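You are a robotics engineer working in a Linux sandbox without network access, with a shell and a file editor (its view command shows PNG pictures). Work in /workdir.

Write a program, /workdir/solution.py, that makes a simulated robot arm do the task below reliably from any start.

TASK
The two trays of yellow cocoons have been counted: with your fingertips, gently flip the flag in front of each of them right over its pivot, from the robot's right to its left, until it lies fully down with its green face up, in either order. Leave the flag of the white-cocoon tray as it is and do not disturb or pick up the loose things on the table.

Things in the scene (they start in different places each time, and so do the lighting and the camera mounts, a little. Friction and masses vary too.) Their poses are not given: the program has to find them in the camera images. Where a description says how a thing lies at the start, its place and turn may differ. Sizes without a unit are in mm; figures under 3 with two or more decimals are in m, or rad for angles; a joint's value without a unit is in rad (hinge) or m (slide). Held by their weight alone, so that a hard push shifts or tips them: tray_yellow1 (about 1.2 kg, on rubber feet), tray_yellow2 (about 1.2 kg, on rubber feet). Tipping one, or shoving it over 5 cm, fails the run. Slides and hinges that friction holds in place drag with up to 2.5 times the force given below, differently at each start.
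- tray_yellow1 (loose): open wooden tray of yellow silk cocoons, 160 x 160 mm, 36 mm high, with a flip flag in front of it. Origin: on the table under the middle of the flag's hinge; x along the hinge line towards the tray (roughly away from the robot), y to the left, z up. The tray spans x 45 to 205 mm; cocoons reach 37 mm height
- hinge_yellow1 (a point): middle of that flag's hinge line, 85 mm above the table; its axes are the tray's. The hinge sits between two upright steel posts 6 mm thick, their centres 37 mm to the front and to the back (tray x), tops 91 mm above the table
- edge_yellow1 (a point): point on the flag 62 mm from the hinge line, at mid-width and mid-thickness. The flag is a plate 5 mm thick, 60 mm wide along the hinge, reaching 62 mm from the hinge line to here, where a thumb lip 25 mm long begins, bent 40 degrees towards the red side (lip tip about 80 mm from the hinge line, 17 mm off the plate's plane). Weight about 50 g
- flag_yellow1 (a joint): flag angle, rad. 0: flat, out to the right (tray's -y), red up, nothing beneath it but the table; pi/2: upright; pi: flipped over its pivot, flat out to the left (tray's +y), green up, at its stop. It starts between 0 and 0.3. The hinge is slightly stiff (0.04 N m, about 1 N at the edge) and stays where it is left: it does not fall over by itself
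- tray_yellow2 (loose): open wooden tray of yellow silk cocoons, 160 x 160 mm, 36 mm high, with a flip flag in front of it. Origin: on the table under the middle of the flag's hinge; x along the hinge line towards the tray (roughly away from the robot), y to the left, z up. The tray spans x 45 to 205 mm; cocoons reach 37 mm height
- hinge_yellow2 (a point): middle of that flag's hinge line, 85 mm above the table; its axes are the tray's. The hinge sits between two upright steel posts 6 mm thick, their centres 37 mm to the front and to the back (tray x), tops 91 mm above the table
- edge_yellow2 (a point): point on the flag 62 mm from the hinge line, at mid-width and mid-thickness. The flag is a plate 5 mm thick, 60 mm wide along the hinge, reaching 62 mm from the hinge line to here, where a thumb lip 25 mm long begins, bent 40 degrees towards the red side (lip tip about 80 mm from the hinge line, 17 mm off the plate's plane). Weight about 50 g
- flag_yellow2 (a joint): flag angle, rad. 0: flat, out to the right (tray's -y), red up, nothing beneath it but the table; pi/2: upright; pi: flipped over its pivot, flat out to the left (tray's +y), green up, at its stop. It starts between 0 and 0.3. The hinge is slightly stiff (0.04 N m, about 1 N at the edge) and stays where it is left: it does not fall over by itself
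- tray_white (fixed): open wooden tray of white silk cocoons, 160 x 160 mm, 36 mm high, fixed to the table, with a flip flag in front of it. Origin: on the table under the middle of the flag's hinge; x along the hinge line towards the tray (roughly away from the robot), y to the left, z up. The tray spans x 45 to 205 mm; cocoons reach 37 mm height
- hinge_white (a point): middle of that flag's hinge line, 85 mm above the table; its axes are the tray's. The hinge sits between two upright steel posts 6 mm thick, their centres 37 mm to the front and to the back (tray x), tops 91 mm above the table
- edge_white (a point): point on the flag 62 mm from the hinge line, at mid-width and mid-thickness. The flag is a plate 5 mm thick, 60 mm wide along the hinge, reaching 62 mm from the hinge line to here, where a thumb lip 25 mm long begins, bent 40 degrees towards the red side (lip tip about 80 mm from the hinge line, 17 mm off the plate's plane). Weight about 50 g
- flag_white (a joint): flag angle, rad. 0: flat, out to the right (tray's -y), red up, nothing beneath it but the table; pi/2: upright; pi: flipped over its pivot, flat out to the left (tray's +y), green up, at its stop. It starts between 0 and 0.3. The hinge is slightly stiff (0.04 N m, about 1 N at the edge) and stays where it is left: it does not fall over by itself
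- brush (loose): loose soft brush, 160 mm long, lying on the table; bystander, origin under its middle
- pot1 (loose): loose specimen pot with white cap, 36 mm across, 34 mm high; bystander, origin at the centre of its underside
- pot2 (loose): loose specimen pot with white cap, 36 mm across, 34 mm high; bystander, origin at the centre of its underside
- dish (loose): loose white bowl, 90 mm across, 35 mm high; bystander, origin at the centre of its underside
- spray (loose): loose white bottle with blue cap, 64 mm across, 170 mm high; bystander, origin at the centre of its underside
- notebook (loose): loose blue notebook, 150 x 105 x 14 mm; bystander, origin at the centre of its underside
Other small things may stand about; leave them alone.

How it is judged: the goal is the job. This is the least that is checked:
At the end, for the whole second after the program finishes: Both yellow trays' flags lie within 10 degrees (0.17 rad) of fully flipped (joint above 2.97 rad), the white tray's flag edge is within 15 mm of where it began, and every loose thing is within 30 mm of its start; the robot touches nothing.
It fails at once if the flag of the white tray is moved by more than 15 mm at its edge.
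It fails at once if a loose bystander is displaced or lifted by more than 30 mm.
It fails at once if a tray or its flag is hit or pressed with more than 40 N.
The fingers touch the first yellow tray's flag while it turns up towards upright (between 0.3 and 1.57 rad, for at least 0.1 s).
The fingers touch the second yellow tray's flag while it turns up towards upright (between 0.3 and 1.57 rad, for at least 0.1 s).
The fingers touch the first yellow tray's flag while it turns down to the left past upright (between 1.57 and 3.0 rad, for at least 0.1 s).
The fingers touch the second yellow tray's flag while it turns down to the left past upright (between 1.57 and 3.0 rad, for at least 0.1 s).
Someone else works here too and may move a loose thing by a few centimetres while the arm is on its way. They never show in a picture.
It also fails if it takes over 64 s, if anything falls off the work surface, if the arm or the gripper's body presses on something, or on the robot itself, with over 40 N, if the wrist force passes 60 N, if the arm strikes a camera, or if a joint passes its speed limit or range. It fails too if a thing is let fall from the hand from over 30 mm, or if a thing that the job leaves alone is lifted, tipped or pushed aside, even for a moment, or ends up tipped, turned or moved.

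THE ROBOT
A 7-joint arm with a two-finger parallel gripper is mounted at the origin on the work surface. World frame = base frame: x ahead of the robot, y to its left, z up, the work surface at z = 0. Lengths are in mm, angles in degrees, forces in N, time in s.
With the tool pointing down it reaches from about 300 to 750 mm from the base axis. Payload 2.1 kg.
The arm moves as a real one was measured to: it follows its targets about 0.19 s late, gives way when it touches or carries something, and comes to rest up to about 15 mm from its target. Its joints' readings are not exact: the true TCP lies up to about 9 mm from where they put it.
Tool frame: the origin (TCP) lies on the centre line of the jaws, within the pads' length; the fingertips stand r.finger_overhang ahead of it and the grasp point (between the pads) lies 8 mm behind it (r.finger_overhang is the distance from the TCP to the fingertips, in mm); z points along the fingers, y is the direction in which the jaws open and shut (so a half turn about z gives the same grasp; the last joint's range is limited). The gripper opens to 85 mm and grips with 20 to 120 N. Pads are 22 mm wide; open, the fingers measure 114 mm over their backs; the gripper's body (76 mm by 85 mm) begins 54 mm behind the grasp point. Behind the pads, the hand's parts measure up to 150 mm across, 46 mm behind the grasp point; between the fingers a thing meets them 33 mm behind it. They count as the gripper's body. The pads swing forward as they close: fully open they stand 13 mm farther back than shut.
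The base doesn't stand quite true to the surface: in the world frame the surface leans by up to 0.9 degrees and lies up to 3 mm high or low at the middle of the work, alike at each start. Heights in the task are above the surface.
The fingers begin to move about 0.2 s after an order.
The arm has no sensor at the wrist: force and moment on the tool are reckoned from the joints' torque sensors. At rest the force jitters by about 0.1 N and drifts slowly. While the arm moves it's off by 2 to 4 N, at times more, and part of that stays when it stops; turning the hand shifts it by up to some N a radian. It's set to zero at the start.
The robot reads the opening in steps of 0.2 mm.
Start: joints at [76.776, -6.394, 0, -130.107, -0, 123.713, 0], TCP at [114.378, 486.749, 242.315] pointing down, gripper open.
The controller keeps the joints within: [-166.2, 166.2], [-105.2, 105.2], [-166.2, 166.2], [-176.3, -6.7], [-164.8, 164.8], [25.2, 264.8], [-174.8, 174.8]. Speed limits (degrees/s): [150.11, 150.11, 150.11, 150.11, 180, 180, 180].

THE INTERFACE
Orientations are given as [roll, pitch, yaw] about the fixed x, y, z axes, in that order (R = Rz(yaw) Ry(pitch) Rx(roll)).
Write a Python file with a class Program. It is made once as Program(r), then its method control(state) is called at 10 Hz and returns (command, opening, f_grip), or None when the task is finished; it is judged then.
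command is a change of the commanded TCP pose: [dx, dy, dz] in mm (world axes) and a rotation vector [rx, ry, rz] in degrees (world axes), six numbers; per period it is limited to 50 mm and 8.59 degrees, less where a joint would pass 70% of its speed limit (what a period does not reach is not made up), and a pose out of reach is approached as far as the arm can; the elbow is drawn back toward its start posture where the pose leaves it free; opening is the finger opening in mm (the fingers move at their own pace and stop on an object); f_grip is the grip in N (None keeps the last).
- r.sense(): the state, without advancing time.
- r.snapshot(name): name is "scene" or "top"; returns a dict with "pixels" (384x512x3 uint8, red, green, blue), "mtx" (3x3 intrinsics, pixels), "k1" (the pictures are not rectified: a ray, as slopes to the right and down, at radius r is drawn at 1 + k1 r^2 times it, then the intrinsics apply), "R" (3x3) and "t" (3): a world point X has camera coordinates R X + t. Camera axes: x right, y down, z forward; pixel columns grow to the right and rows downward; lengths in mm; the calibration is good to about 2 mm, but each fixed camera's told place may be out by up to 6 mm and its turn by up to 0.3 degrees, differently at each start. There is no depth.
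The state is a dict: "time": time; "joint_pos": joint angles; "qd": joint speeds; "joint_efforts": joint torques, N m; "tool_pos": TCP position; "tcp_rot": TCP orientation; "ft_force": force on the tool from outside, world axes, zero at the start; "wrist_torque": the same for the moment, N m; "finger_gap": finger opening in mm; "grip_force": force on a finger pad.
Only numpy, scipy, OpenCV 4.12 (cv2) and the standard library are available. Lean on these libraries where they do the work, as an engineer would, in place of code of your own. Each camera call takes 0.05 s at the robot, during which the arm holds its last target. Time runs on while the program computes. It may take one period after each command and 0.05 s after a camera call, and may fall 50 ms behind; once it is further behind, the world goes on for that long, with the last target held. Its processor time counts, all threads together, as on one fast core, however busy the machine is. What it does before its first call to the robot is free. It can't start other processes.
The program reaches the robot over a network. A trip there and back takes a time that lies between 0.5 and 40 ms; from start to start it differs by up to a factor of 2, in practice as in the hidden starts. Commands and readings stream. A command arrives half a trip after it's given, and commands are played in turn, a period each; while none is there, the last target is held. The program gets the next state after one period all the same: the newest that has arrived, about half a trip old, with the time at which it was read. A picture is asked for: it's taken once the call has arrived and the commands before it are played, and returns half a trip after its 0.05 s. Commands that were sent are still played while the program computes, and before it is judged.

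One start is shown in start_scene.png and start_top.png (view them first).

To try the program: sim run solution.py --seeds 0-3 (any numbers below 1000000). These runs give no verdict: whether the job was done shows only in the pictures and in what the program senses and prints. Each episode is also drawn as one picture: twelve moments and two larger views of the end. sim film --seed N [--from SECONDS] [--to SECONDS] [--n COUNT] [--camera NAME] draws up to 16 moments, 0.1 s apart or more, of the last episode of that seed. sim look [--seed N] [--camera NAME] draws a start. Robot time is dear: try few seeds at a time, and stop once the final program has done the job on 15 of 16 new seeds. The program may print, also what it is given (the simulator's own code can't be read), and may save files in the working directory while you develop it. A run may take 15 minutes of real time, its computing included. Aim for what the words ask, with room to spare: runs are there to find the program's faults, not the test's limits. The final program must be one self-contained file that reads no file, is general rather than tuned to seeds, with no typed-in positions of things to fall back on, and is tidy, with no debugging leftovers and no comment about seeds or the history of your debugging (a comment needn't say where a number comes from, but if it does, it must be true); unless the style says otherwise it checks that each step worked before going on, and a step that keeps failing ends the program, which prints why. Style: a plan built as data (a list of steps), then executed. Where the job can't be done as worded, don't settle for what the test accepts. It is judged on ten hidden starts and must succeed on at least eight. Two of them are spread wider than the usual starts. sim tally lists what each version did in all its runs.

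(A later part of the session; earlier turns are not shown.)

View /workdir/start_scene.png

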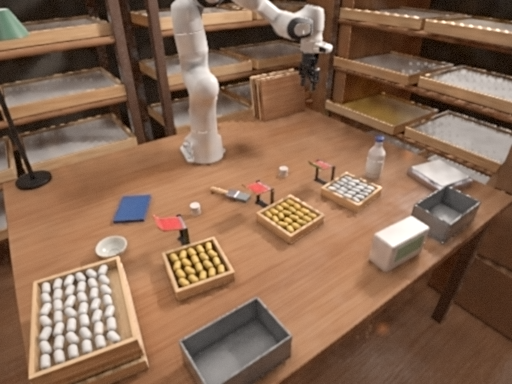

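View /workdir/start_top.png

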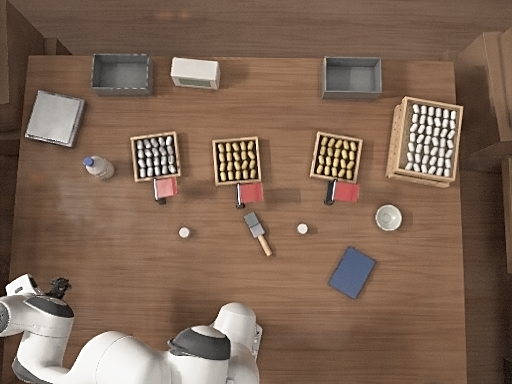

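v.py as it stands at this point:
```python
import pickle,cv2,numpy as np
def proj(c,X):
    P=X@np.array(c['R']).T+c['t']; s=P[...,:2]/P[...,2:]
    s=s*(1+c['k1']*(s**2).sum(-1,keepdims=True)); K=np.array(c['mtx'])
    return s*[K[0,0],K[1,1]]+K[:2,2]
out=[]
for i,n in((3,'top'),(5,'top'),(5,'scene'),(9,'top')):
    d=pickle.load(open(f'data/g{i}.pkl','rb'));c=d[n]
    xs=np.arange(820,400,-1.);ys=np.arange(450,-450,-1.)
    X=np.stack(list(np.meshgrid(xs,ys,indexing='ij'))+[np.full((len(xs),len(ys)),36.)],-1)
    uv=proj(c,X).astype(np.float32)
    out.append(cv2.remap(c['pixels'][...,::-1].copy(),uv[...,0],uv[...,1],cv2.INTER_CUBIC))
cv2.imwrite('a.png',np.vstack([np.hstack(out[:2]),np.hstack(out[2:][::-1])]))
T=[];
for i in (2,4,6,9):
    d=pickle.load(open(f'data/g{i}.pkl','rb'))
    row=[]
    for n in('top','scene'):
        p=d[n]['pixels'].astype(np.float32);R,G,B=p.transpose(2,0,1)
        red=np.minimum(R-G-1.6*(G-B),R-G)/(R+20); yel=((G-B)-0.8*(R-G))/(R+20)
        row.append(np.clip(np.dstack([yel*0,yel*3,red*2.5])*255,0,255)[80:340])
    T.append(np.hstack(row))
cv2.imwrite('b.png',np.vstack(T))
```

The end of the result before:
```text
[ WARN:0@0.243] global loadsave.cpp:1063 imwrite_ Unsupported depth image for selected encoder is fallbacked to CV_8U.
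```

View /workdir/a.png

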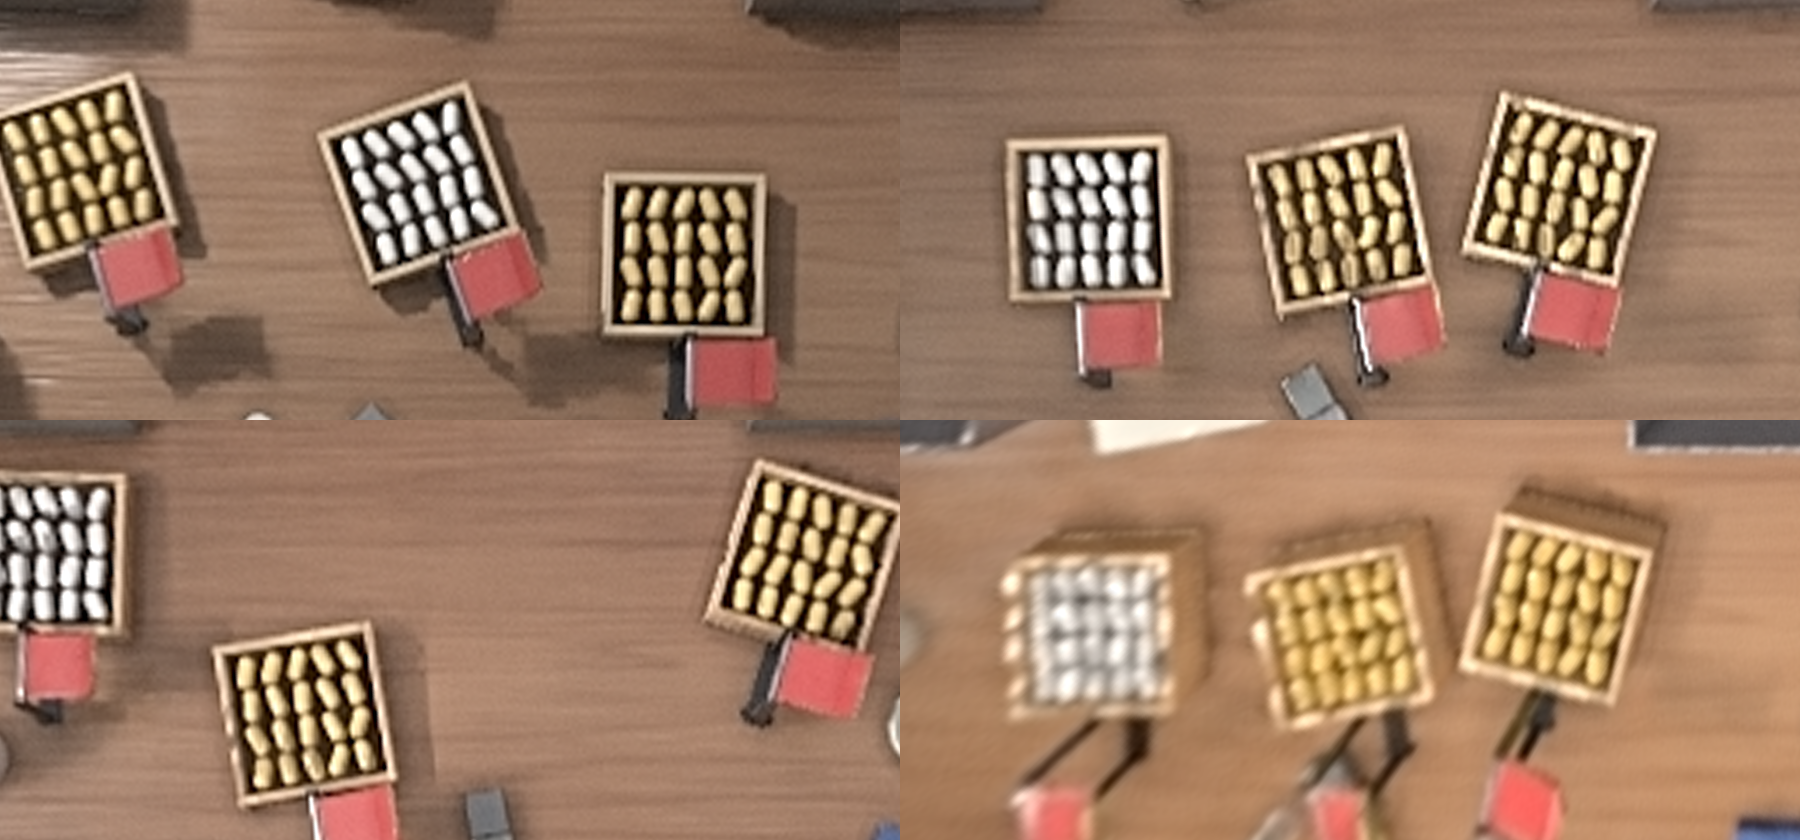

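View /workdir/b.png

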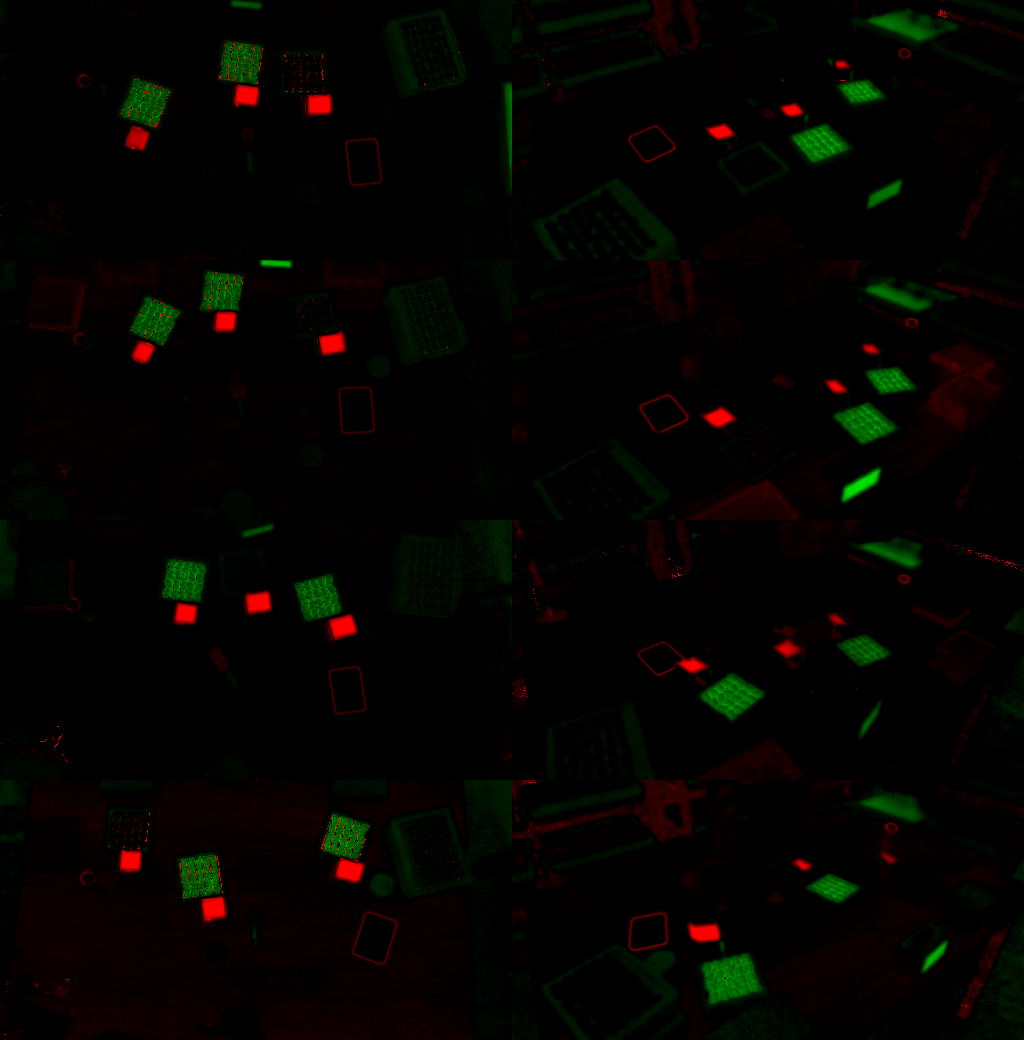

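```bash
cd /workdir; cat > per.py <<'E'
import itertools
import cv2
import numpy as np
from scipy.spatial.transform import Rotation

HINGE_Z, RIM_Z, TRAY_MID = 85.0, 36.0, 125.0
PLATE, LIP, BEND = 62.0, 25.0, np.radians(40)


def grid(*axes):
    return np.stack(np.meshgrid(*axes, indexing="ij"), -1).reshape(-1, len(axes))


def place(pose, points):
    """Tray-frame points (M, 3) in the world, for one pose (x, y, yaw) or for N of them."""
    x, y, yaw = np.moveaxis(np.asarray(pose, float)[..., None], -2, 0)
    px, py, pz = np.asarray(points, float).T
    c, s = np.cos(yaw), np.sin(yaw)
    return np.stack([x + c * px - s * py, y + s * px + c * py, pz + 0 * x], -1)


class View:
    def __init__(self, shot):
        self.K, self.k1 = np.array(shot["mtx"], float), shot["k1"]
        self.R, self.t = np.array(shot["R"], float), np.array(shot["t"], float)
        self.eye = -self.R.T @ self.t
        self.px = shot["pixels"]
        r, g, b = cv2.split(shot["pixels"].astype(np.float32))
        self.luma = cv2.GaussianBlur(0.3 * r + 0.59 * g + 0.11 * b, (0, 0), 0.6)
        self.red = np.minimum(r - g - 1.6 * (g - b), r - g) / (r + 30)
        self.yellow = (g - b - 0.8 * (r - g)) / (r + 30)
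        self.green = (g - r) / (g + 30)

    def project(self, points):
        p = points @ self.R.T + self.t
        s = p[..., :2] / p[..., 2:]
        s = s * (1 + self.k1 * (s * s).sum(-1, keepdims=True))
        return s * self.K.diagonal()[:2] + self.K[:2, 2]

    def on_plane(self, pixel, z):
        s = cv2.undistortPoints(np.array([[pixel]], float), self.K, np.array([self.k1, 0, 0, 0]))
        ray = self.R.T @ np.append(s.ravel(), 1)
        return self.eye + ray * (z - self.eye[2]) / ray[2]

    def sample(self, image, points):
        uv = np.atleast_3d(self.project(points)).astype(np.float32).reshape(-1, points.shape[-2], 2)
        return cv2.remap(image, uv, None, cv2.INTER_LINEAR).reshape(points.shape[:-1])


def square(half):
    t = np.linspace(-60, 60, 9)
    sides = [grid([-half, half], t, [RIM_Z]), grid(t, [-half, half], [RIM_Z])]
    return np.vstack(sides) + [TRAY_MID, 0, 0]

RIM = np.vstack([square(76), square(68), square(84)])
BED = grid(TRAY_MID + np.linspace(-50, 50, 12), np.linspace(-50, 50, 12), [30])

def rim_score(view, poses):
    rim, inner, outer = np.split(view.sample(view.luma, place(poses, RIM)), 3, -1)
    return (np.tanh(2*(rim - inner) / (rim + 20))+np.tanh(2*(rim - outer) / (rim + 20))).mean(-1)/2

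def about_mid(pose, d):
    """Poses shifted by d = (dx, dy, dyaw), turned about the middle of the tray."""
    out = pose + d
    out[:,0] += TRAY_MID*(np.cos(pose[2])-np.cos(out[:,2]))
    out[:,1] += TRAY_MID*(np.sin(pose[2])-np.sin(out[:,2]))
    return out

def fit_tray(view, poses):
    pose = poses[np.argmax(rim_score(view, poses))]
    for step in (1.5, 0.6, 0.25):
        k = np.arange(-2, 3) * step
        poses = about_mid(pose, grid(k, k, k / 80))
        score = rim_score(view, poses)
        pose = poses[np.argmax(score)]
    return pose, score.max()

def flag_outline(angle):
    c, s = np.cos(angle), np.sin(angle)
    prof = np.array([[4 * c, 4 * s], [PLATE * c, PLATE * s],
                     [PLATE * c + LIP * np.cos(angle + BEND), PLATE * s + LIP * np.sin(angle + BEND)]])
    return np.array([[[x, -u, HINGE_Z + w] for x in (-30, 30)] for u, w in prof])

def find_trays(top):
    n, _, stats, centres = cv2.connectedComponentsWithStats((top.red > 0.22).astype(np.uint8))
    found = []
    for area, centre in zip(stats[1:, cv2.CC_STAT_AREA], centres[1:]):
        p = top.on_plane(centre, HINGE_Z + 10)
        if not 100 < area < 1200: continue
        k = np.arange(-9, 10, 3)
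        poses = grid(p[0] + k, p[1] + k, np.radians(np.arange(-70, 71, 2)))
        poses[:, 0] -= 42 * np.sin(poses[:, 2]); poses[:, 1] += 42 * np.cos(poses[:, 2])
        pose, score = fit_tray(top, poses)
        found.append((pose, score, np.median(top.sample(top.yellow, place(pose, BED))),area))
    return found

def flag_scores(view, pose, angles):
    centre = view.project(place(pose, [[0, 0, HINGE_Z + 20]]))[0]
    o = np.round(centre).astype(int) - 40
    win = np.s_[o[1]:o[1] + 80, o[0]:o[0] + 80]
    red = np.clip(view.red[win]-0.05, 0, 0.4)
    out=[]
    for a in angles:
        P = place(pose, flag_outline(a).reshape(-1, 3))
        uv = view.project(P) - o
        m = np.zeros((320, 320), np.uint8)
        for quad in ([0, 1, 3, 2], [2, 3, 5, 4]):
            cv2.fillConvexPoly(m, np.round((uv[quad] * 4 + 1.5) * 16).astype(np.int32), 255, shift=4)
        m = cv2.GaussianBlur(cv2.resize(m, (80, 80), interpolation=cv2.INTER_AREA).astype(np.float32),(0,0),1)
        out.append((m*red).sum()/np.sqrt((m*m).sum()*(red*red).sum()+1e-9))
    return np.array(out)
E
cat > t.py <<'E'
from per import *
import pickle,time
np.set_printoptions(precision=1,suppress=True)
for i in range(14):
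    d=pickle.load(open(f'data/g{i}.pkl','rb'))
    t0=time.time();top=View(d['top']);sc=View(d['scene'])
    F=find_trays(top);t1=time.time()-t0
    print(i,round(t1,2))
    A=np.arange(-0.3,0.6,0.03)
    F.sort(key=lambda f:-f[0][1]);prev=None
    for p,s,y,a in F:
        k=np.arange(-24,25,3.)
        q,s2=fit_tray(sc,about_mid(p,grid(k,k,[0.])))
        f1=flag_scores(top,p,A);f2=flag_scores(sc,q,A);f3=flag_scores(sc,np.r_[about_mid(q,np.array([[0,0,p[2]-q[2]]]))[0]],A)
        print('  ',p*[1,1,57.3],'%.2f y%.2f'%(s,y),a,'scene',(q-p)*[1,1,57.3],'%.2f'%s2,'ang %.2f(%.2f) %.2f(%.2f) %.2f(%.2f)'%(A[f1.argmax()],f1.max(),A[f2.argmax()],f2.max(),A[f3.argmax()],f3.max()), '' if prev is None else round(np.linalg.norm(prev[:2]-p[:2])));prev=p
E
python3 t.py
```

```text
0 0.12
   [558.4 273.7   4. ] 0.62 y0.00 390 scene [-14.5  12.1  -0.9] 0.19 ang 0.15(0.98) 0.15(0.96) 0.15(0.96) 
   [529.2  74.6  -3.5] 0.64 y0.12 393 scene [-13.8   5.9   0.5] 0.31 ang 0.27(0.85) 0.30(0.88) 0.27(0.89) 201
   [ 470.9 -339.   -20.5] 0.66 y0.12 444 scene [-13.1   0.6   0. ] 0.47 ang 0.03(0.93) 0.06(0.98) 0.06(0.98) 418
1 0.1
   [509.4 310.6 -12.2] 0.72 y0.01 384 scene [  9.7 -13.2  -0.2] 0.20 ang 0.18(0.99) 0.21(0.96) 0.18(0.95) 
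   [421.5   3.3  30.8] 0.73 y0.14 402 scene [ 12.2 -13.5   0.2] 0.27 ang 0.36(0.99) 0.42(0.82) 0.42(0.82) 320
   [ 413.5 -252.8    5.4] 0.73 y0.13 470 scene [ 12.7 -15.8   0.7] 0.40 ang 0.15(0.99) 0.18(0.98) 0.15(0.98) 256
2 0.09
   [391.3 351.8 -17.6] 0.68 y0.09 260 scene [-6.6  4.3 -1.3] 0.18 ang 0.27(0.90) 0.24(0.88) 0.30(0.87) 
   [538.   -0.7  -7.3] 0.66 y0.09 377 scene [-9.7  1.8  0.4] 0.37 ang 0.21(0.92) 0.21(0.96) 0.18(0.96) 382
   [ 504.3 -244.8    1.6] 0.65 y-0.00 390 scene [-8.1  1.8  0. ] 0.44 ang 0.30(0.98) 0.24(0.98) 0.24(0.98) 246
3 0.11
   [530.4 337.3  16.3] 0.63 y0.12 365 scene [ 0.3 -3.7  1.1] 0.25 ang 0.09(0.98) 0.21(0.93) 0.18(0.94) 
   [519.8  -9.   19.3] 0.72 y0.01 390 scene [ 1.1 -3.2  0.7] 0.35 ang 0.30(0.98) 0.39(0.87) 0.39(0.89) 346
   [ 441.5 -231.3   -0.6] 0.76 y0.10 443 scene [ 1.7 -5.   0.6] 0.48 ang 0.12(0.92) 0.18(0.98) 0.15(0.99) 236
4 0.1
   [548.1 357.6 -23.4] 0.60 y0.10 281 scene [-4.6  7.3  0.8] 0.23 ang 0.36(0.95) 0.30(0.88) 0.27(0.89) 
   [647.5  85.8  -6.8] 0.57 y0.10 316 scene [-2.7  5.6  1.3] 0.34 ang 0.36(0.95) 0.39(0.78) 0.36(0.80) 289
   [ 564.3 -271.     8.9] 0.64 y0.00 388 scene [-1.   1.7  0.4] 0.48 ang 0.27(0.99) 0.18(0.98) 0.15(0.99) 366
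5 0.1
   [476.2 258.3   1.3] 0.68 y0.00 362 scene [ 3.3 -2.2  0.7] 0.21 ang 0.18(0.98) 0.15(0.95) 0.15(0.96) 
   [478.6 -14.8  11.4] 0.66 y0.11 358 scene [1.5 1.2 0. ] 0.35 ang 0.36(0.96) 0.33(0.70) 0.33(0.70) 273
   [ 509.5 -179.   -13.8] 0.70 y0.12 405 scene [ 0.5  4.2 -0.4] 0.51 ang 0.24(0.79) 0.21(0.88) 0.21(0.88) 167
6 0.1
   [538.4 192.9  -7.5] 0.62 y0.10 318 scene [1.4 3.5 0.2] 0.36 ang 0.30(0.99) 0.27(0.92) 0.24(0.93) 
   [570.9 -44.9   7.9] 0.59 y0.00 384 scene [ 1.2  4.4 -0.3] 0.47 ang 0.18(0.99) 0.09(0.95) 0.09(0.95) 240
   [ 485.6 -326.1   15.1] 0.65 y0.10 413 scene [2.1 2.6 0.1] 0.52 ang 0.36(0.99) 0.30(0.98) 0.30(0.98) 294
7 0.1
   [504.7 180.8   9.6] 0.61 y0.09 385 scene [12.1 -5.6  0.2] 0.24 ang 0.18(0.92) 0.18(0.49) 0.15(0.49) 
   [601.3  -2.4 -22.1] 0.67 y0.00 393 scene [ 9.2 -1.1  0. ] 0.35 ang 0.21(0.83) 0.15(0.84) 0.15(0.84) 207
   [ 430.7 -341.6    8. ] 0.71 y0.10 435 scene [11.7 -1.5  0.2] 0.44 ang 0.33(0.94) 0.30(0.98) 0.30(0.98) 380
8 0.1
   [624.7 178.5 -39.3] 0.68 y0.00 358 scene [-14.9   1.5   1.3] 0.38 ang 0.12(0.96) 0.15(0.97) 0.12(0.98) 
   [497.  -32.5 -14.6] 0.77 y0.11 334 scene [-12.4   0.7   0.8] 0.47 ang 0.27(0.81) 0.30(0.98) 0.27(0.98) 247
   [ 425.5 -341.6   12. ] 0.72 y0.10 440 scene [-8.  -2.7  0.8] 0.43 ang 0.33(0.86) 0.36(0.97) 0.36(0.97) 317
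9 0.09
   [563.1 410.2  -1.4] 0.62 y-0.01 345 scene [24.9  1.3  2.8] 0.15 ang 0.24(0.98) 0.42(0.79) 0.36(0.76) 
   [403.8 125.9   9.1] 0.71 y0.11 429 scene [-0.9  6.9  0. ] 0.28 ang 0.21(0.93) 0.21(0.91) 0.21(0.91) 326
   [ 561.3 -320.6  -17.1] 0.62 y0.11 435 scene [-4.9  4.4 -0.3] 0.54 ang 0.18(0.93) 0.18(0.99) 0.18(0.99) 473
10 0.1
   [624.  286.4 -22.4] 0.64 y-0.00 309 scene [0.6 5.6 0.6] 0.27 ang 0.30(0.99) 0.30(0.92) 0.30(0.93) 
   [481.8  47.   -6.8] 0.69 y0.09 360 scene [2.8 3.7 0.6] 0.38 ang 0.27(0.98) 0.27(0.96) 0.27(0.97) 278
   [ 592.2 -165.9   -5.1] 0.59 y0.09 382 scene [2.6 2.7 1. ] 0.50 ang 0.24(0.94) 0.27(0.85) 0.24(0.85) 240
11 0.1
   [448.4 281.   -5.7] 0.71 y0.01 327 scene [ 5.8 -5.6  0. ] 0.24 ang 0.21(0.97) 0.15(0.95) 0.15(0.95) 
   [617.5  37.4  22.4] 0.70 y0.13 341 scene [ 4.  -4.2  0.4] 0.42 ang 0.18(0.89) 0.21(0.82) 0.21(0.82) 297
   [ 570.  -331.9   -2.4] 0.69 y0.12 380 scene [ 2.4 -6.   0.4] 0.59 ang 0.18(0.94) 0.24(0.99) 0.24(0.99) 372
12 0.09
   [531.  289.7   9.4] 0.67 y0.00 367 scene [  9.3 -14.9   0.8] 0.22 ang 0.18(0.99) 0.24(0.92) 0.24(0.93) 
   [555.1  20.3 -10.4] 0.74 y0.13 391 scene [ 6.9 -8.2  0. ] 0.38 ang 0.18(0.90) 0.18(0.98) 0.18(0.98) 271
   [ 586.4 -250.1   -9.4] 0.68 y0.12 398 scene [ 5.4 -6.6  0. ] 0.48 ang -0.03(0.91) 0.12(0.99) 0.12(0.99) 272
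13 0.09
   [579.8 278.4  12.5] 0.60 y-0.00 299 scene [-5.8 -5.4  0. ] 0.28 ang 0.09(0.97) 0.24(0.94) 0.24(0.94) 
   [487.2  60.1  -2.2] 0.70 y0.10 322 scene [-5.3 -3.4 -0.3] 0.37 ang 0.24(0.97) 0.27(0.96) 0.27(0.96) 237
   [ 554.2 -179.     1.2] 0.70 y0.10 410 scene [-7.8 -2.  -0.2] 0.49 ang 0.09(0.99) 0.18(0.95) 0.18(0.95) 248
```

```bash
cd /workdir; cat per.py > ex1.py; cat >> ex1.py <<'E'
import pickle
def hand(yaw,tilt,lean):
    return Rotation.from_euler('yxz',[0,0,yaw])*Rotation.from_euler('x',tilt)*Rotation.from_euler('y',-lean)*Rotation.from_matrix([[0,1,0],[1,0,0],[0,0,-1]])
class Program:
    def __init__(s,r):
        s.r=r; s.log=[]; s.shots=[]; s.g=s.run(); s.st=r.sense()
        s.p=np.array(s.st['tool_pos']); s.R=Rotation.from_euler('xyz',s.st['tcp_rot'],degrees=True)
    def control(s,st):
        s.st=st; s.log.append((dict(st),s.p.copy(),s.R.as_rotvec()))
        c=next(s.g,None)
        if c is None:
            pickle.dump((s.log,s.shots),open('/workdir/data/ex1.pkl','wb')); return None
        return c,0,40
    def move(s,p,R,T):
        p0,R0=s.p,s.R; rv=(R*R0.inv()).as_rotvec(); n=int(T*10)
        for i in range(1,n+1):
            f=i/n; f=f*f*(3-2*f); q=p0+(p-p0)*f; Q=Rotation.from_rotvec(rv*f)*R0
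            c=np.r_[q-s.p,(Q*s.R.inv()).as_rotvec(degrees=True)]; s.p,s.R=q,Q
            yield c
    def shot(s):
        s.shots.append(dict(top=s.r.snapshot('top'),scene=s.r.snapshot('scene'),state=s.r.sense()))
    def run(s):
        s.shot()
        F=sorted(find_trays(View(s.shots[0]['top'])),key=lambda f:-f[0][1])
        yield from s.move(s.p+[0,0,60],s.R,0.8)
        for (p,_,_,_),lean in zip(F,(0,15,15)):
            R=hand(p[2],np.radians(35),np.radians(lean))
            yield from s.move(place(p,[[0,-120,230]])[0],R,3)
            yield from s.move(place(p,[[0,-120,150]])[0],R,1)
            for i in range(8): yield np.zeros(6)
            s.shot()
            print(s.st['time'],s.st['tool_pos']-s.p,(Rotation.from_euler('xyz',s.st['tcp_rot'],degrees=True)*s.R.inv()).as_rotvec(degrees=True),s.st['joint_pos'].round(),s.st['ft_force'],s.st['finger_gap'])
            yield from s.move(place(p,[[0,-120,230]])[0],R,1)
E
sim run ex1.py --seeds 0; cat > v.py <<'E'
from per import *
import pickle
log,shots=pickle.load(open('data/ex1.pkl','rb'))
rows=[]
for n in('top','scene'):
    row=[]
    for s in shots[1:]:
        v=View(s[n]);st=s['state'];R=Rotation.from_euler('xyz',st['tcp_rot'],degrees=True)
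        P=R.apply(grid([-11,11],[-8,8],[11,-27]))+st['tool_pos']
        uv=v.project(P);o=np.round(uv.mean(0)).astype(int)-[50,55]
        im=cv2.resize(v.px[o[1]:o[1]+100,o[0]:o[0]+100,::-1],None,fx=6,fy=6,interpolation=cv2.INTER_CUBIC)
        for q in (uv-o+.5)*6: cv2.circle(im,tuple(q.astype(int)),2,(0,255,0),-1)
        row.append(im)
    rows.append(np.hstack(row))
cv2.imwrite('a.png',np.vstack(rows))
cv2.imwrite('b.png',np.vstack([np.hstack([s[n]['pixels'][...,::-1] for s in shots[1:]]) for n in('top','scene')]))
E
python3 v.py
```

View /workdir/a.png

View /workdir/b.png

```text
seed 0: ran (20.08 s, 0.12 s of it while the program computed)
  peaks (forces smoothed over 0.04 s; joint_speed as a share of its limit): {'wrist_N': 0.73, 'joint_speed': 0.39}
  printed:
    5.825 [-0.62726535  2.13322756 -5.32987165] [ 0.56462986  1.04533185 -0.23934366] [  18.   19.  -15. -117.   50.  122. -123.] [-2.03106086 -0.5216984   2.38231715] 0.0
    11.7417 [-4.63034976  2.33858182 -2.58783647] [0.48532276 1.35007991 0.3572557 ] [ -13.    5.   -4. -136.   56.  133. -141.] [-1.8718604  -0.54899001  1.99603039] 0.0
    17.6583 [1.62674129 2.99194685 0.10486076] [ 1.02493106 -0.21429464  0.10052448] [ -61.   28.    3. -102.   40.  113. -145.] [-0.94090282 -1.63290546  1.4459379 ] 0.0
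seed 0 drawn, picture: /workdir/pics/film_15_0.png
1 run
```

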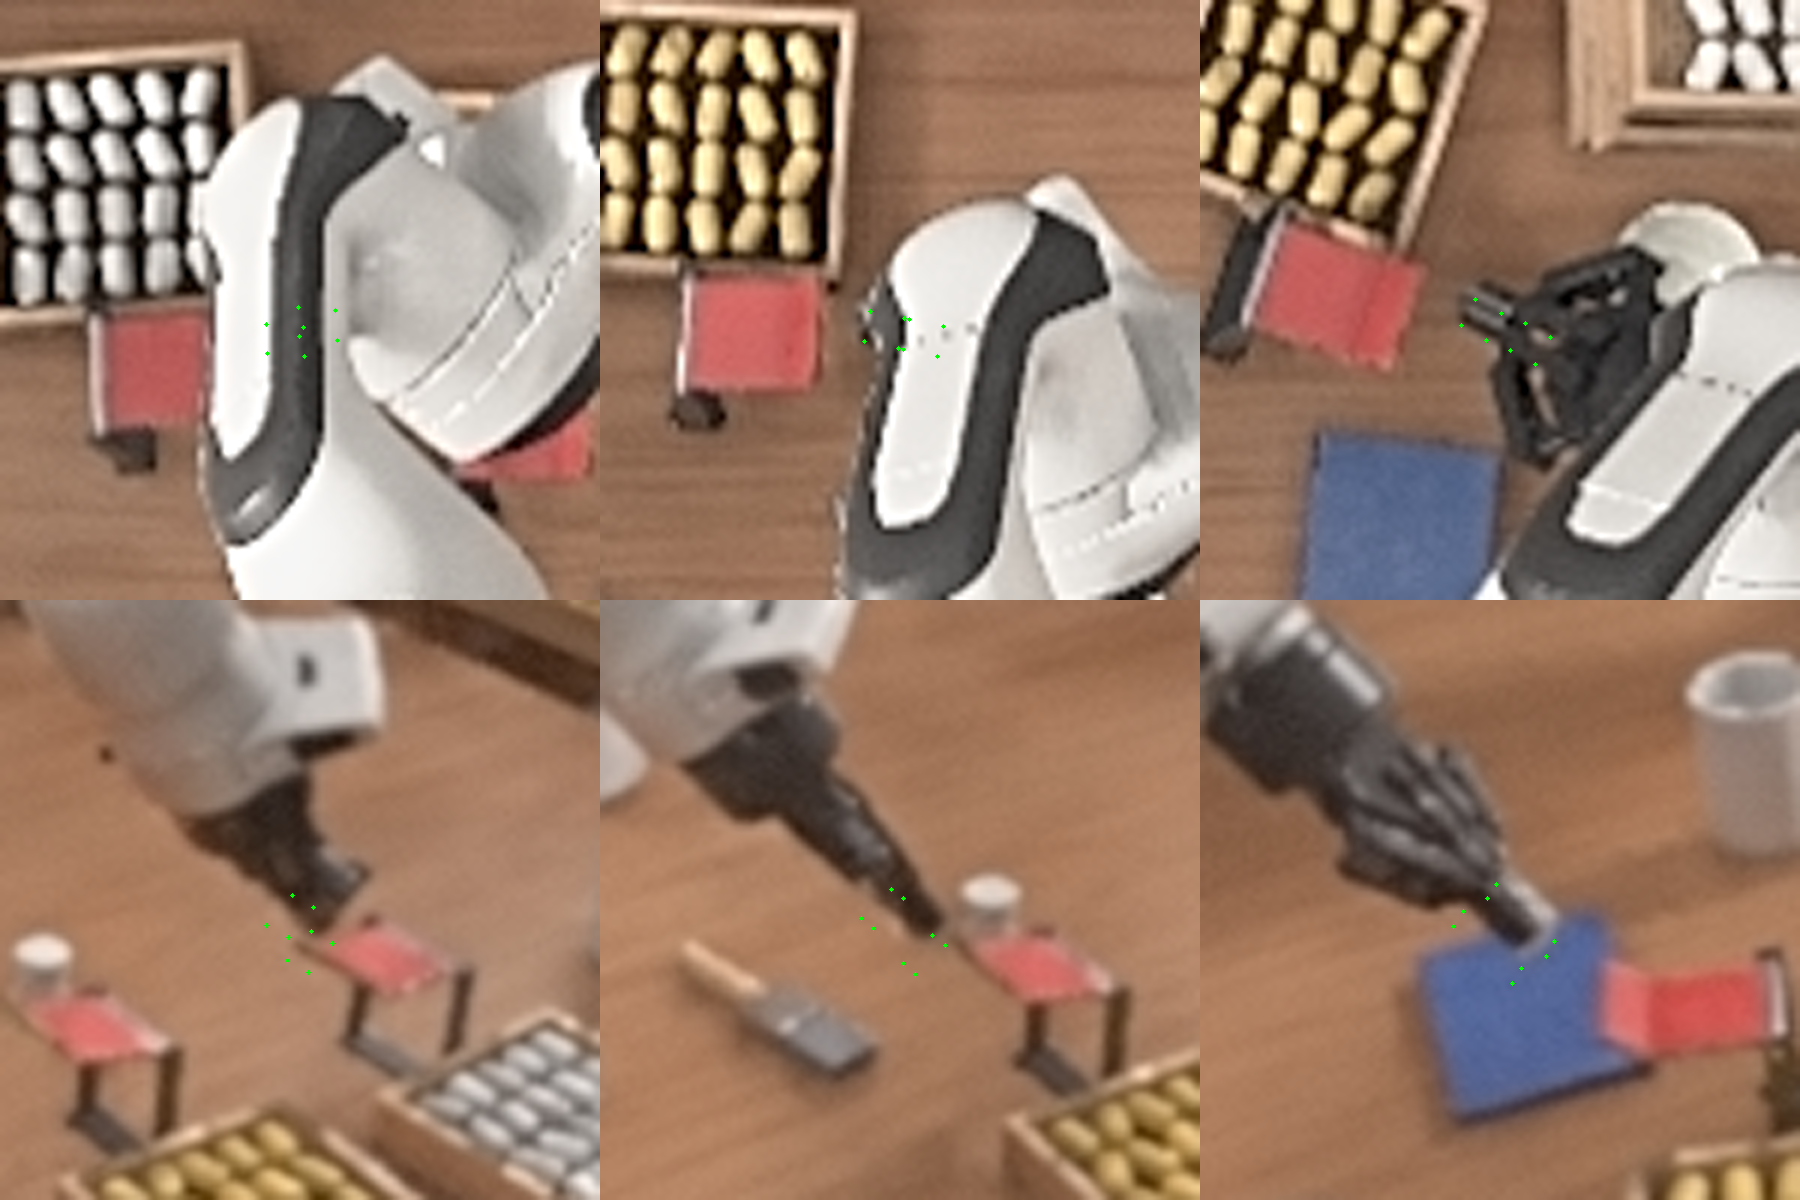

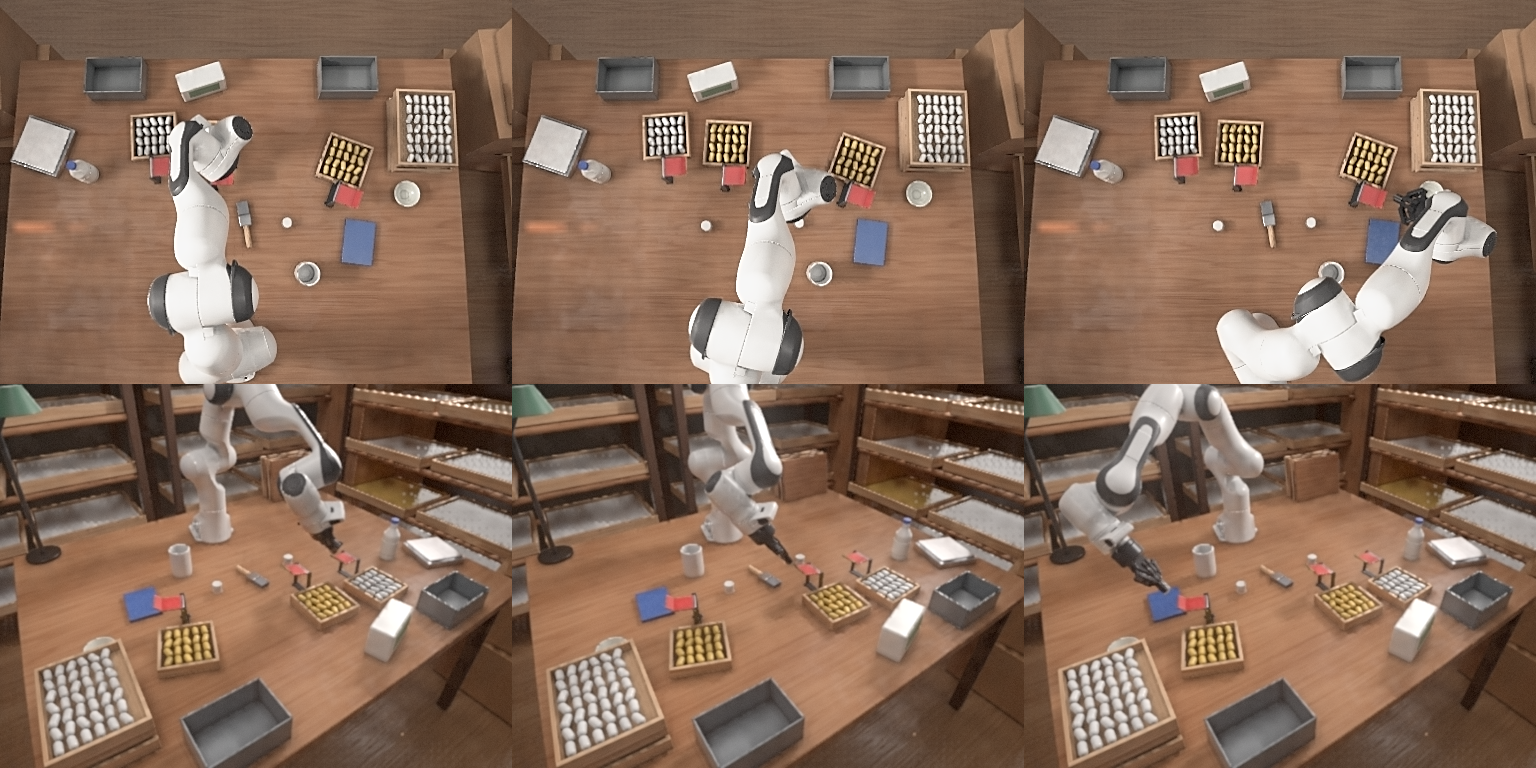

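```bash
cd /workdir; cat > v.py <<'E'
import pickle,numpy as np
np.set_printoptions(precision=1,suppress=True,linewidth=160)
log,shots=pickle.load(open('data/ex1.pkl','rb'))
for i in range(34,130,2):
    st,p,rv=log[i]
    ref=(log[i-2][1]+log[i-3][1])/2
    print('%.2f'%st['time'],p,st['tool_pos']-ref,st['ft_force'])
E
python3 v.py
cat > ik.py <<'E'
import numpy as np
from scipy.spatial.transform import Rotation
from per import place
DH=[(0,333,0),(0,0,-90),(0,316,90),(82.5,0,90),(-82.5,384,-90),(0,0,90),(88,0,90)]
def frames(q):
    T=np.eye(4);out=[]
    for (a,d,al),t in zip(DH,q):
        al=np.radians(al);ca,sa,c,s=np.cos(al),np.sin(al),np.cos(t),np.sin(t)
        T=T@np.array([[c,-s,0,a],[s*ca,c*ca,-sa,-sa*d],[s*sa,c*sa,ca,ca*d],[0,0,0,1]]);out.append(T)
    return out
q0=np.radians([76.776,-6.394,0,-130.107,-0,123.713,0])
T=frames(q0)[-1];L=T[2,3]-242.315
def ik(p,R,q):
    for _ in range(80):
        F=frames(q);T=F[-1];x=T[:3,3]+L*T[:3,2]
        J=np.array([np.r_[np.cross(f[:3,2],x-f[:3,3])/1000,f[:3,2]] for f in F]).T
        e=np.r_[(p-x)/1000,(R*Rotation.from_matrix(T[:3,:3]).inv()).as_rotvec()]
        Ji=J.T@np.linalg.inv(J@J.T+1e-4*np.eye(6));n=np.zeros(7);n[2]=-q[2]*.3
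        d=Ji@e+(np.eye(7)-Ji@J)@n;q=q+d*min(1,.2/np.abs(d).max())
    return q,np.linalg.norm(p-x),np.linalg.norm(F[4][:3,3]-[0,0,333])
if __name__=='__main__':
    np.set_printoptions(precision=0,suppress=True)
    print(T,L)
    for pose in ([570,-332,-2],[600,-350,25],[425,-341,12],[471,-339,-30],[650,86,30],[650,0,40],[391,352,-30],[380,100,-35],[400,0,35],[620,400,30]):
      for lean in (0,15,30):
        p=np.array(pose,float);p[2]=np.radians(p[2])
        R=Rotation.from_euler('z',p[2])*Rotation.from_euler('x',35,degrees=True)*Rotation.from_euler('y',-lean,degrees=True)*Rotation.from_matrix([[0,-1,0],[-1,0,0],[0,0,-1]])
        s=''
        for loc in ([0,-140,160],[0,50,95]):
            P=place(p,[loc])[0];q=q0.copy();q[0]=np.arctan2(P[1],P[0]);q[6]=q[0]+1.57-p[2]
            q,e,w=ik(P,R,q)
            z=R.apply([0,0,1]);d=P-L*z-[0,0,333];dp=d@z;est=np.hypot(dp,np.linalg.norm(d-dp*z)-88)
            s+=f' {np.degrees(q)} e{e:.0f} w{w:.0f} est{est:.0f}'
        print(pose,lean,s)
E
python3 ik.py
```

```text
3.62 [544.8 170.2 233.5] [-1.2 -9.7 -0.1] [-1.8 -0.8  1.5]
3.83 [561.  158.2 230.9] [-1.4 -9.2  0.1] [-1.5 -0.3  2.2]
4.03 [566.8 154.  230. ] [-2.2 -6.9 -2.7] [-1.6  1.   2.4]
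4.22 [566.8 154.  221.7] [-2.9 -4.4 -5.9] [-1.   0.1  2.6]
4.42 [566.8 154.  201.8] [-4.5 -1.8 -6.3] [-1.7  0.1  2.5]
4.62 [566.8 154.  178.2] [-5.3 -0.7 -3.8] [-2.3 -0.5  3.4]
4.83 [566.8 154.  158.3] [-4.5 -0.8 -5. ] [-1.4 -0.3  2.5]
5.03 [566.8 154.  150. ] [-4.5 -0.8 -5.7] [-2.1 -0.4  2.7]
5.22 [566.8 154.  150. ] [-3.9 -0.5 -3.4] [-2.3 -0.9  3.4]
5.42 [566.8 154.  150. ] [-2.5  0.3 -3.6] [-2.1 -0.8  3.2]
5.62 [566.8 154.  150. ] [-1.3  1.4 -4.5] [-2.2 -0.6  2.3]
5.83 [566.8 154.  150. ] [-0.6  2.1 -5.3] [-2.  -0.5  2.4]
6.14 [566.8 154.  158.3] [-0.5  1.9 -6. ] [-1.6 -0.3  2. ]
6.34 [566.8 154.  178.2] [ 0.   1.7 -5.1] [-1.2  0.5  1.1]
6.54 [566.8 154.  201.8] [ 3.5  0.9 -4.4] [-1.9 -0.3  1.5]
6.74 [566.8 154.  221.7] [ 5.1  1.5 -2.5] [-2.7 -0.   2. ]
6.94 [566.8 154.  230. ] [ 4.9  1.5 -2.3] [-2.  -0.4  2.6]
7.14 [566.2 151.5 230. ] [ 4.4  1.  -5. ] [-2.2  0.6  2.4]
7.34 [564.6 144.3 230. ] [ 5.1  0.3 -6. ] [-1.7 -0.1  1.8]
7.54 [562.1 133.3 230. ] [ 7.3 -0.5 -6.3] [-0.9  1.2  2.1]
7.74 [558.9 119.1 230. ] [ 7.2 -1.7 -6.3] [-0.9  1.3  1.9]
7.94 [555.1 102.4 230. ] [ 5.3 -3.  -5.1] [-1.6 -0.1  1.8]
8.14 [551.   83.9 230. ] [ 4.5 -4.8 -4.9] [-1.6  0.8  2.6]
8.34 [546.6  64.3 230. ] [ 3.6 -5.9 -5.6] [-1.5 -0.3  3.1]
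8.54 [542.1  44.4 230. ] [ 3.  -5.9 -5.9] [-1.3  1.4  2.3]
8.74 [537.6  24.9 230. ] [ 2.7 -5.6 -5.9] [-1.   0.9  2. ]
8.94 [533.5   6.4 230. ] [ 2.3 -5.6 -5.9] [-2.4 -0.1  2.4]
9.14 [529.7 -10.3 230. ] [ 2.  -5.1 -5.9] [-0.7  0.5  2.1]
9.34 [526.5 -24.5 230. ] [ 1.7 -4.3 -5.8] [0.2 0.8 2.2]
9.54 [524.  -35.5 230. ] [ 1.5 -3.2 -5.8] [-1.  -0.3  2. ]
9.74 [522.4 -42.7 230. ] [ 1.4 -1.9 -5.7] [-0.8 -0.1  2.1]
9.94 [521.8 -45.2 230. ] [ 1.4 -0.3 -5.6] [-1.  -0.4  3.4]
10.14 [521.8 -45.2 221.7] [ 1.4  0.9 -5.9] [-0.6  0.7  3. ]
10.34 [521.8 -45.2 201.8] [-0.4  1.3 -5.3] [-1.1 -0.4  3.5]
10.54 [521.8 -45.2 178.2] [-3.2  1.5 -3.3] [-1.5 -0.5  3.4]
10.74 [521.8 -45.2 158.3] [-4.1  2.4 -4.3] [-1.3  0.4  2.8]
10.94 [521.8 -45.2 150. ] [-4.3  2.6 -4.7] [-1.2 -0.1  1.4]
11.14 [521.8 -45.2 150. ] [-5.   2.5 -3.4] [-2.  -0.7  2.2]
11.34 [521.8 -45.2 150. ] [-4.9  2.3 -2.7] [-2.3 -0.6  1.7]
11.54 [521.8 -45.2 150. ] [-4.7  2.3 -2.6] [-2.1 -0.5  1.9]
11.74 [521.8 -45.2 150. ] [-4.6  2.3 -2.6] [-1.9 -0.5  2. ]
12.06 [521.8 -45.2 158.3] [-4.5  2.3 -2.5] [-1.5 -0.4  1.7]
12.26 [521.8 -45.2 178.2] [-2.2  1.7 -4.3] [-2.4  0.7  1.3]
12.46 [521.8 -45.2 201.8] [ 2.7 -0.6 -5.7] [-1.2 -0.3  1. ]
12.66 [521.8 -45.2 221.7] [ 4.8 -0.5 -3.4] [-0.4 -0.5  1.7]
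12.86 [521.8 -45.2 230. ] [ 4.6 -0.3 -2.5] [-1.  -0.9  2.6]
13.06 [520.6 -50.4 230. ] [ 3.7 -0.4 -4.8] [-0.2 -0.3  2.4]
13.26 [517.3 -65.  230. ] [ 3.1 -1.5 -6. ] [-1.3 -0.2  1.7]
[[  0.   1.   0. 114.]
 [  1.  -0.  -0. 487.]
 [  0.   0.  -1. 512.]
 [  0.   0.   0.   1.]] 269.40003790005187
[570, -332, -2] 0  [-53.  76.  22. -16.   5.  67.  51.] e42 w719 est764 [-37.  43.  -0. -83.  29. 102.  43.] e0 w636 est632
[570, -332, -2] 15  [-52.  59.   0. -47.  34.  88.  41.] e0 w708 est707 [ -38.   34.   -0. -100.   43.  118.   32.] e0 w579 est569
[570, -332, -2] 30  [-53.  45.   0. -75.  47. 107.  29.] e0 w656 est649 [ -39.   29.    0. -112.   62.  128.   17.] e0 w531 est511
[600, -350, 25] 0  [-44.  76.  16. -16.   1.  62.  30.] e153 w719 est881 [-35.  62.   0. -48.  17.  79.  29.] e0 w707 est707
[600, -350, 25] 15  [-50.  78.  28. -16.   2.  68.  33.] e117 w719 est844 [-39.  50.   0. -71.  29.  94.  22.] e0 w667 est664
[600, -350, 25] 30  [-55.  81.  37. -16.   4.  76.  35.] e78 w719 est802 [-42.  44.   0. -85.  42. 104.  13.] e0 w628 est621
[425, -341, 12] 0  [-54.  69.   4. -24.  12.  62.  29.] e8 w717 est726 [ -44.   28.   -0. -106.   19.  104.   24.] e0 w555 est553
[425, -341, 12] 15  [-57.  50.   0. -60.  26.  83.  22.] e0 w689 est687 [ -48.   24.   -0. -116.   32.  112.   15.] e0 w515 est508
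[425, -341, 12] 30  [-61.  42.  -0. -77.  39.  94.  15.] e0 w651 est645 [ -52.   21.   -0. -124.   48.  116.    2.] e0 w480 est464
[471, -339, -30] 0  [-61.  31.  -0. -94.  30. 103.  47.] e0 w602 est597 [ -43.   25.   -0. -114.   41.  122.   49.] e0 w524 est513
[471, -339, -30] 15  [ -62.   22.   -0. -110.   44.  118.   37.] e0 w541 est530 [ -41.   19.   -0. -126.   61.  137.   35.] e0 w468 est445
[471, -339, -30] 30  [ -62.   16.   -0. -122.   63.  130.   22.] e0 w489 est466 [ -39.   16.   -0. -133.   89.  145.   11.] e0 w433 est388
[650, 86, 30] 0  [-16.  76.  17. -16.  11.  69.  54.] e18 w719 est738 [  1.  40.  -0. -87.  31. 106.  46.] e0 w623 est618
[650, 86, 30] 15  [-15.  49.   0. -65.  36.  97.  40.] e0 w680 est677 [  -0.   32.    0. -104.   46.  122.   35.] e0 w564 est553
[650, 86, 30] 30  [-16.  39.   0. -86.  50. 113.  28.] e0 w627 est617 [   0.   27.    0. -115.   67.  132.   18.] e0 w517 est493
[650, 0, 40] 0  [-19.  76.  21. -16.   2.  64.  42.] e72 w719 est796 [ -6.  44.  -0. -80.  24.  97.  35.] e0 w644 est642
[650, 0, 40] 15  [-24.  77.  23. -16.  10.  73.  42.] e26 w719 est747 [ -9.  36.  -0. -96.  37. 110.  26.] e0 w593 est587
[650, 0, 40] 30  [-22.  57.   0. -54.  43.  93.  28.] e0 w699 est696 [ -11.   31.   -0. -108.   53.  119.   13.] e0 w549 est533
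[391, 352, -30] 0  [  41.  -25.   -0. -170.   82.  169.   83.] e0 w234 est184 [  49.   15.    0. -133.  107.  173.   64.] e0 w436 est359
[391, 352, -30] 15  [  38.  -21.    1. -183.    5.  199.  157.] e0 w162 est162 [  52.   18.   -0. -148.   25.  205.  150.] e0 w357 est350
[391, 352, -30] 30  [ -17.  -42.   62. -182.  -29.  204.  212.] e0 w166 est159 [  46.   14.    0. -136. -113.  157.  283.] e0 w421 est354
[380, 100, -35] 0  [ -24.  -41.   -0. -178.   50.  133.   65.] e0 w190 est172 [  17.   -4.   -0. -158.   97.  159.   51.] e0 w305 est242
[380, 100, -35] 15  [ -12.  -59.   -0. -191.   55.  150.   73.] e0 w118 est102 [ 115.  -69.  -92. -165.   53.  241.   67.] e0 w264 est215
[380, 100, -35] 30  [  21.  -61.    0. -199.   77.  188.   76.] e0 w82 est63 [  30.   15.    0. -174.   18.  233.  148.] e0 w215 est210
[400, 0, 35] 0  [ -23.   21.   -0. -107.   18.   97.   25.] e0 w551 est548 [  -8.    6.   -0. -141.   28.  118.   27.] e0 w395 est388
[400, 0, 35] 15  [ -27.   16.   -0. -117.   30.  105.   17.] e0 w510 est503 [ -12.    1.   -0. -149.   44.  125.   14.] e0 w350 est333
[400, 0, 35] 30  [ -32.   12.   -0. -126.   44.  110.    7.] e0 w471 est456 [ -16.   -1.   -0. -156.   62.  128.   -3.] e0 w313 est283
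[620, 400, 30] 0  [ 11.  55.   0. -54.  33.  95.  64.] e0 w699 est697 [ 27.  49.   0. -75.  39. 115.  67.] e0 w657 est652
[620, 400, 30] 15  [ 12.  39.   0. -83.  44. 119.  53.] e0 w634 est627 [ 29.  39.   0. -94.  54. 136.  54.] e0 w599 est585
[620, 400, 30] 30  [ 13.  32.   0. -99.  63. 136.  37.] e0 w581 est563 [  33.   35.    0. -104.   81.  151.   32.] e0 w563 est532
```

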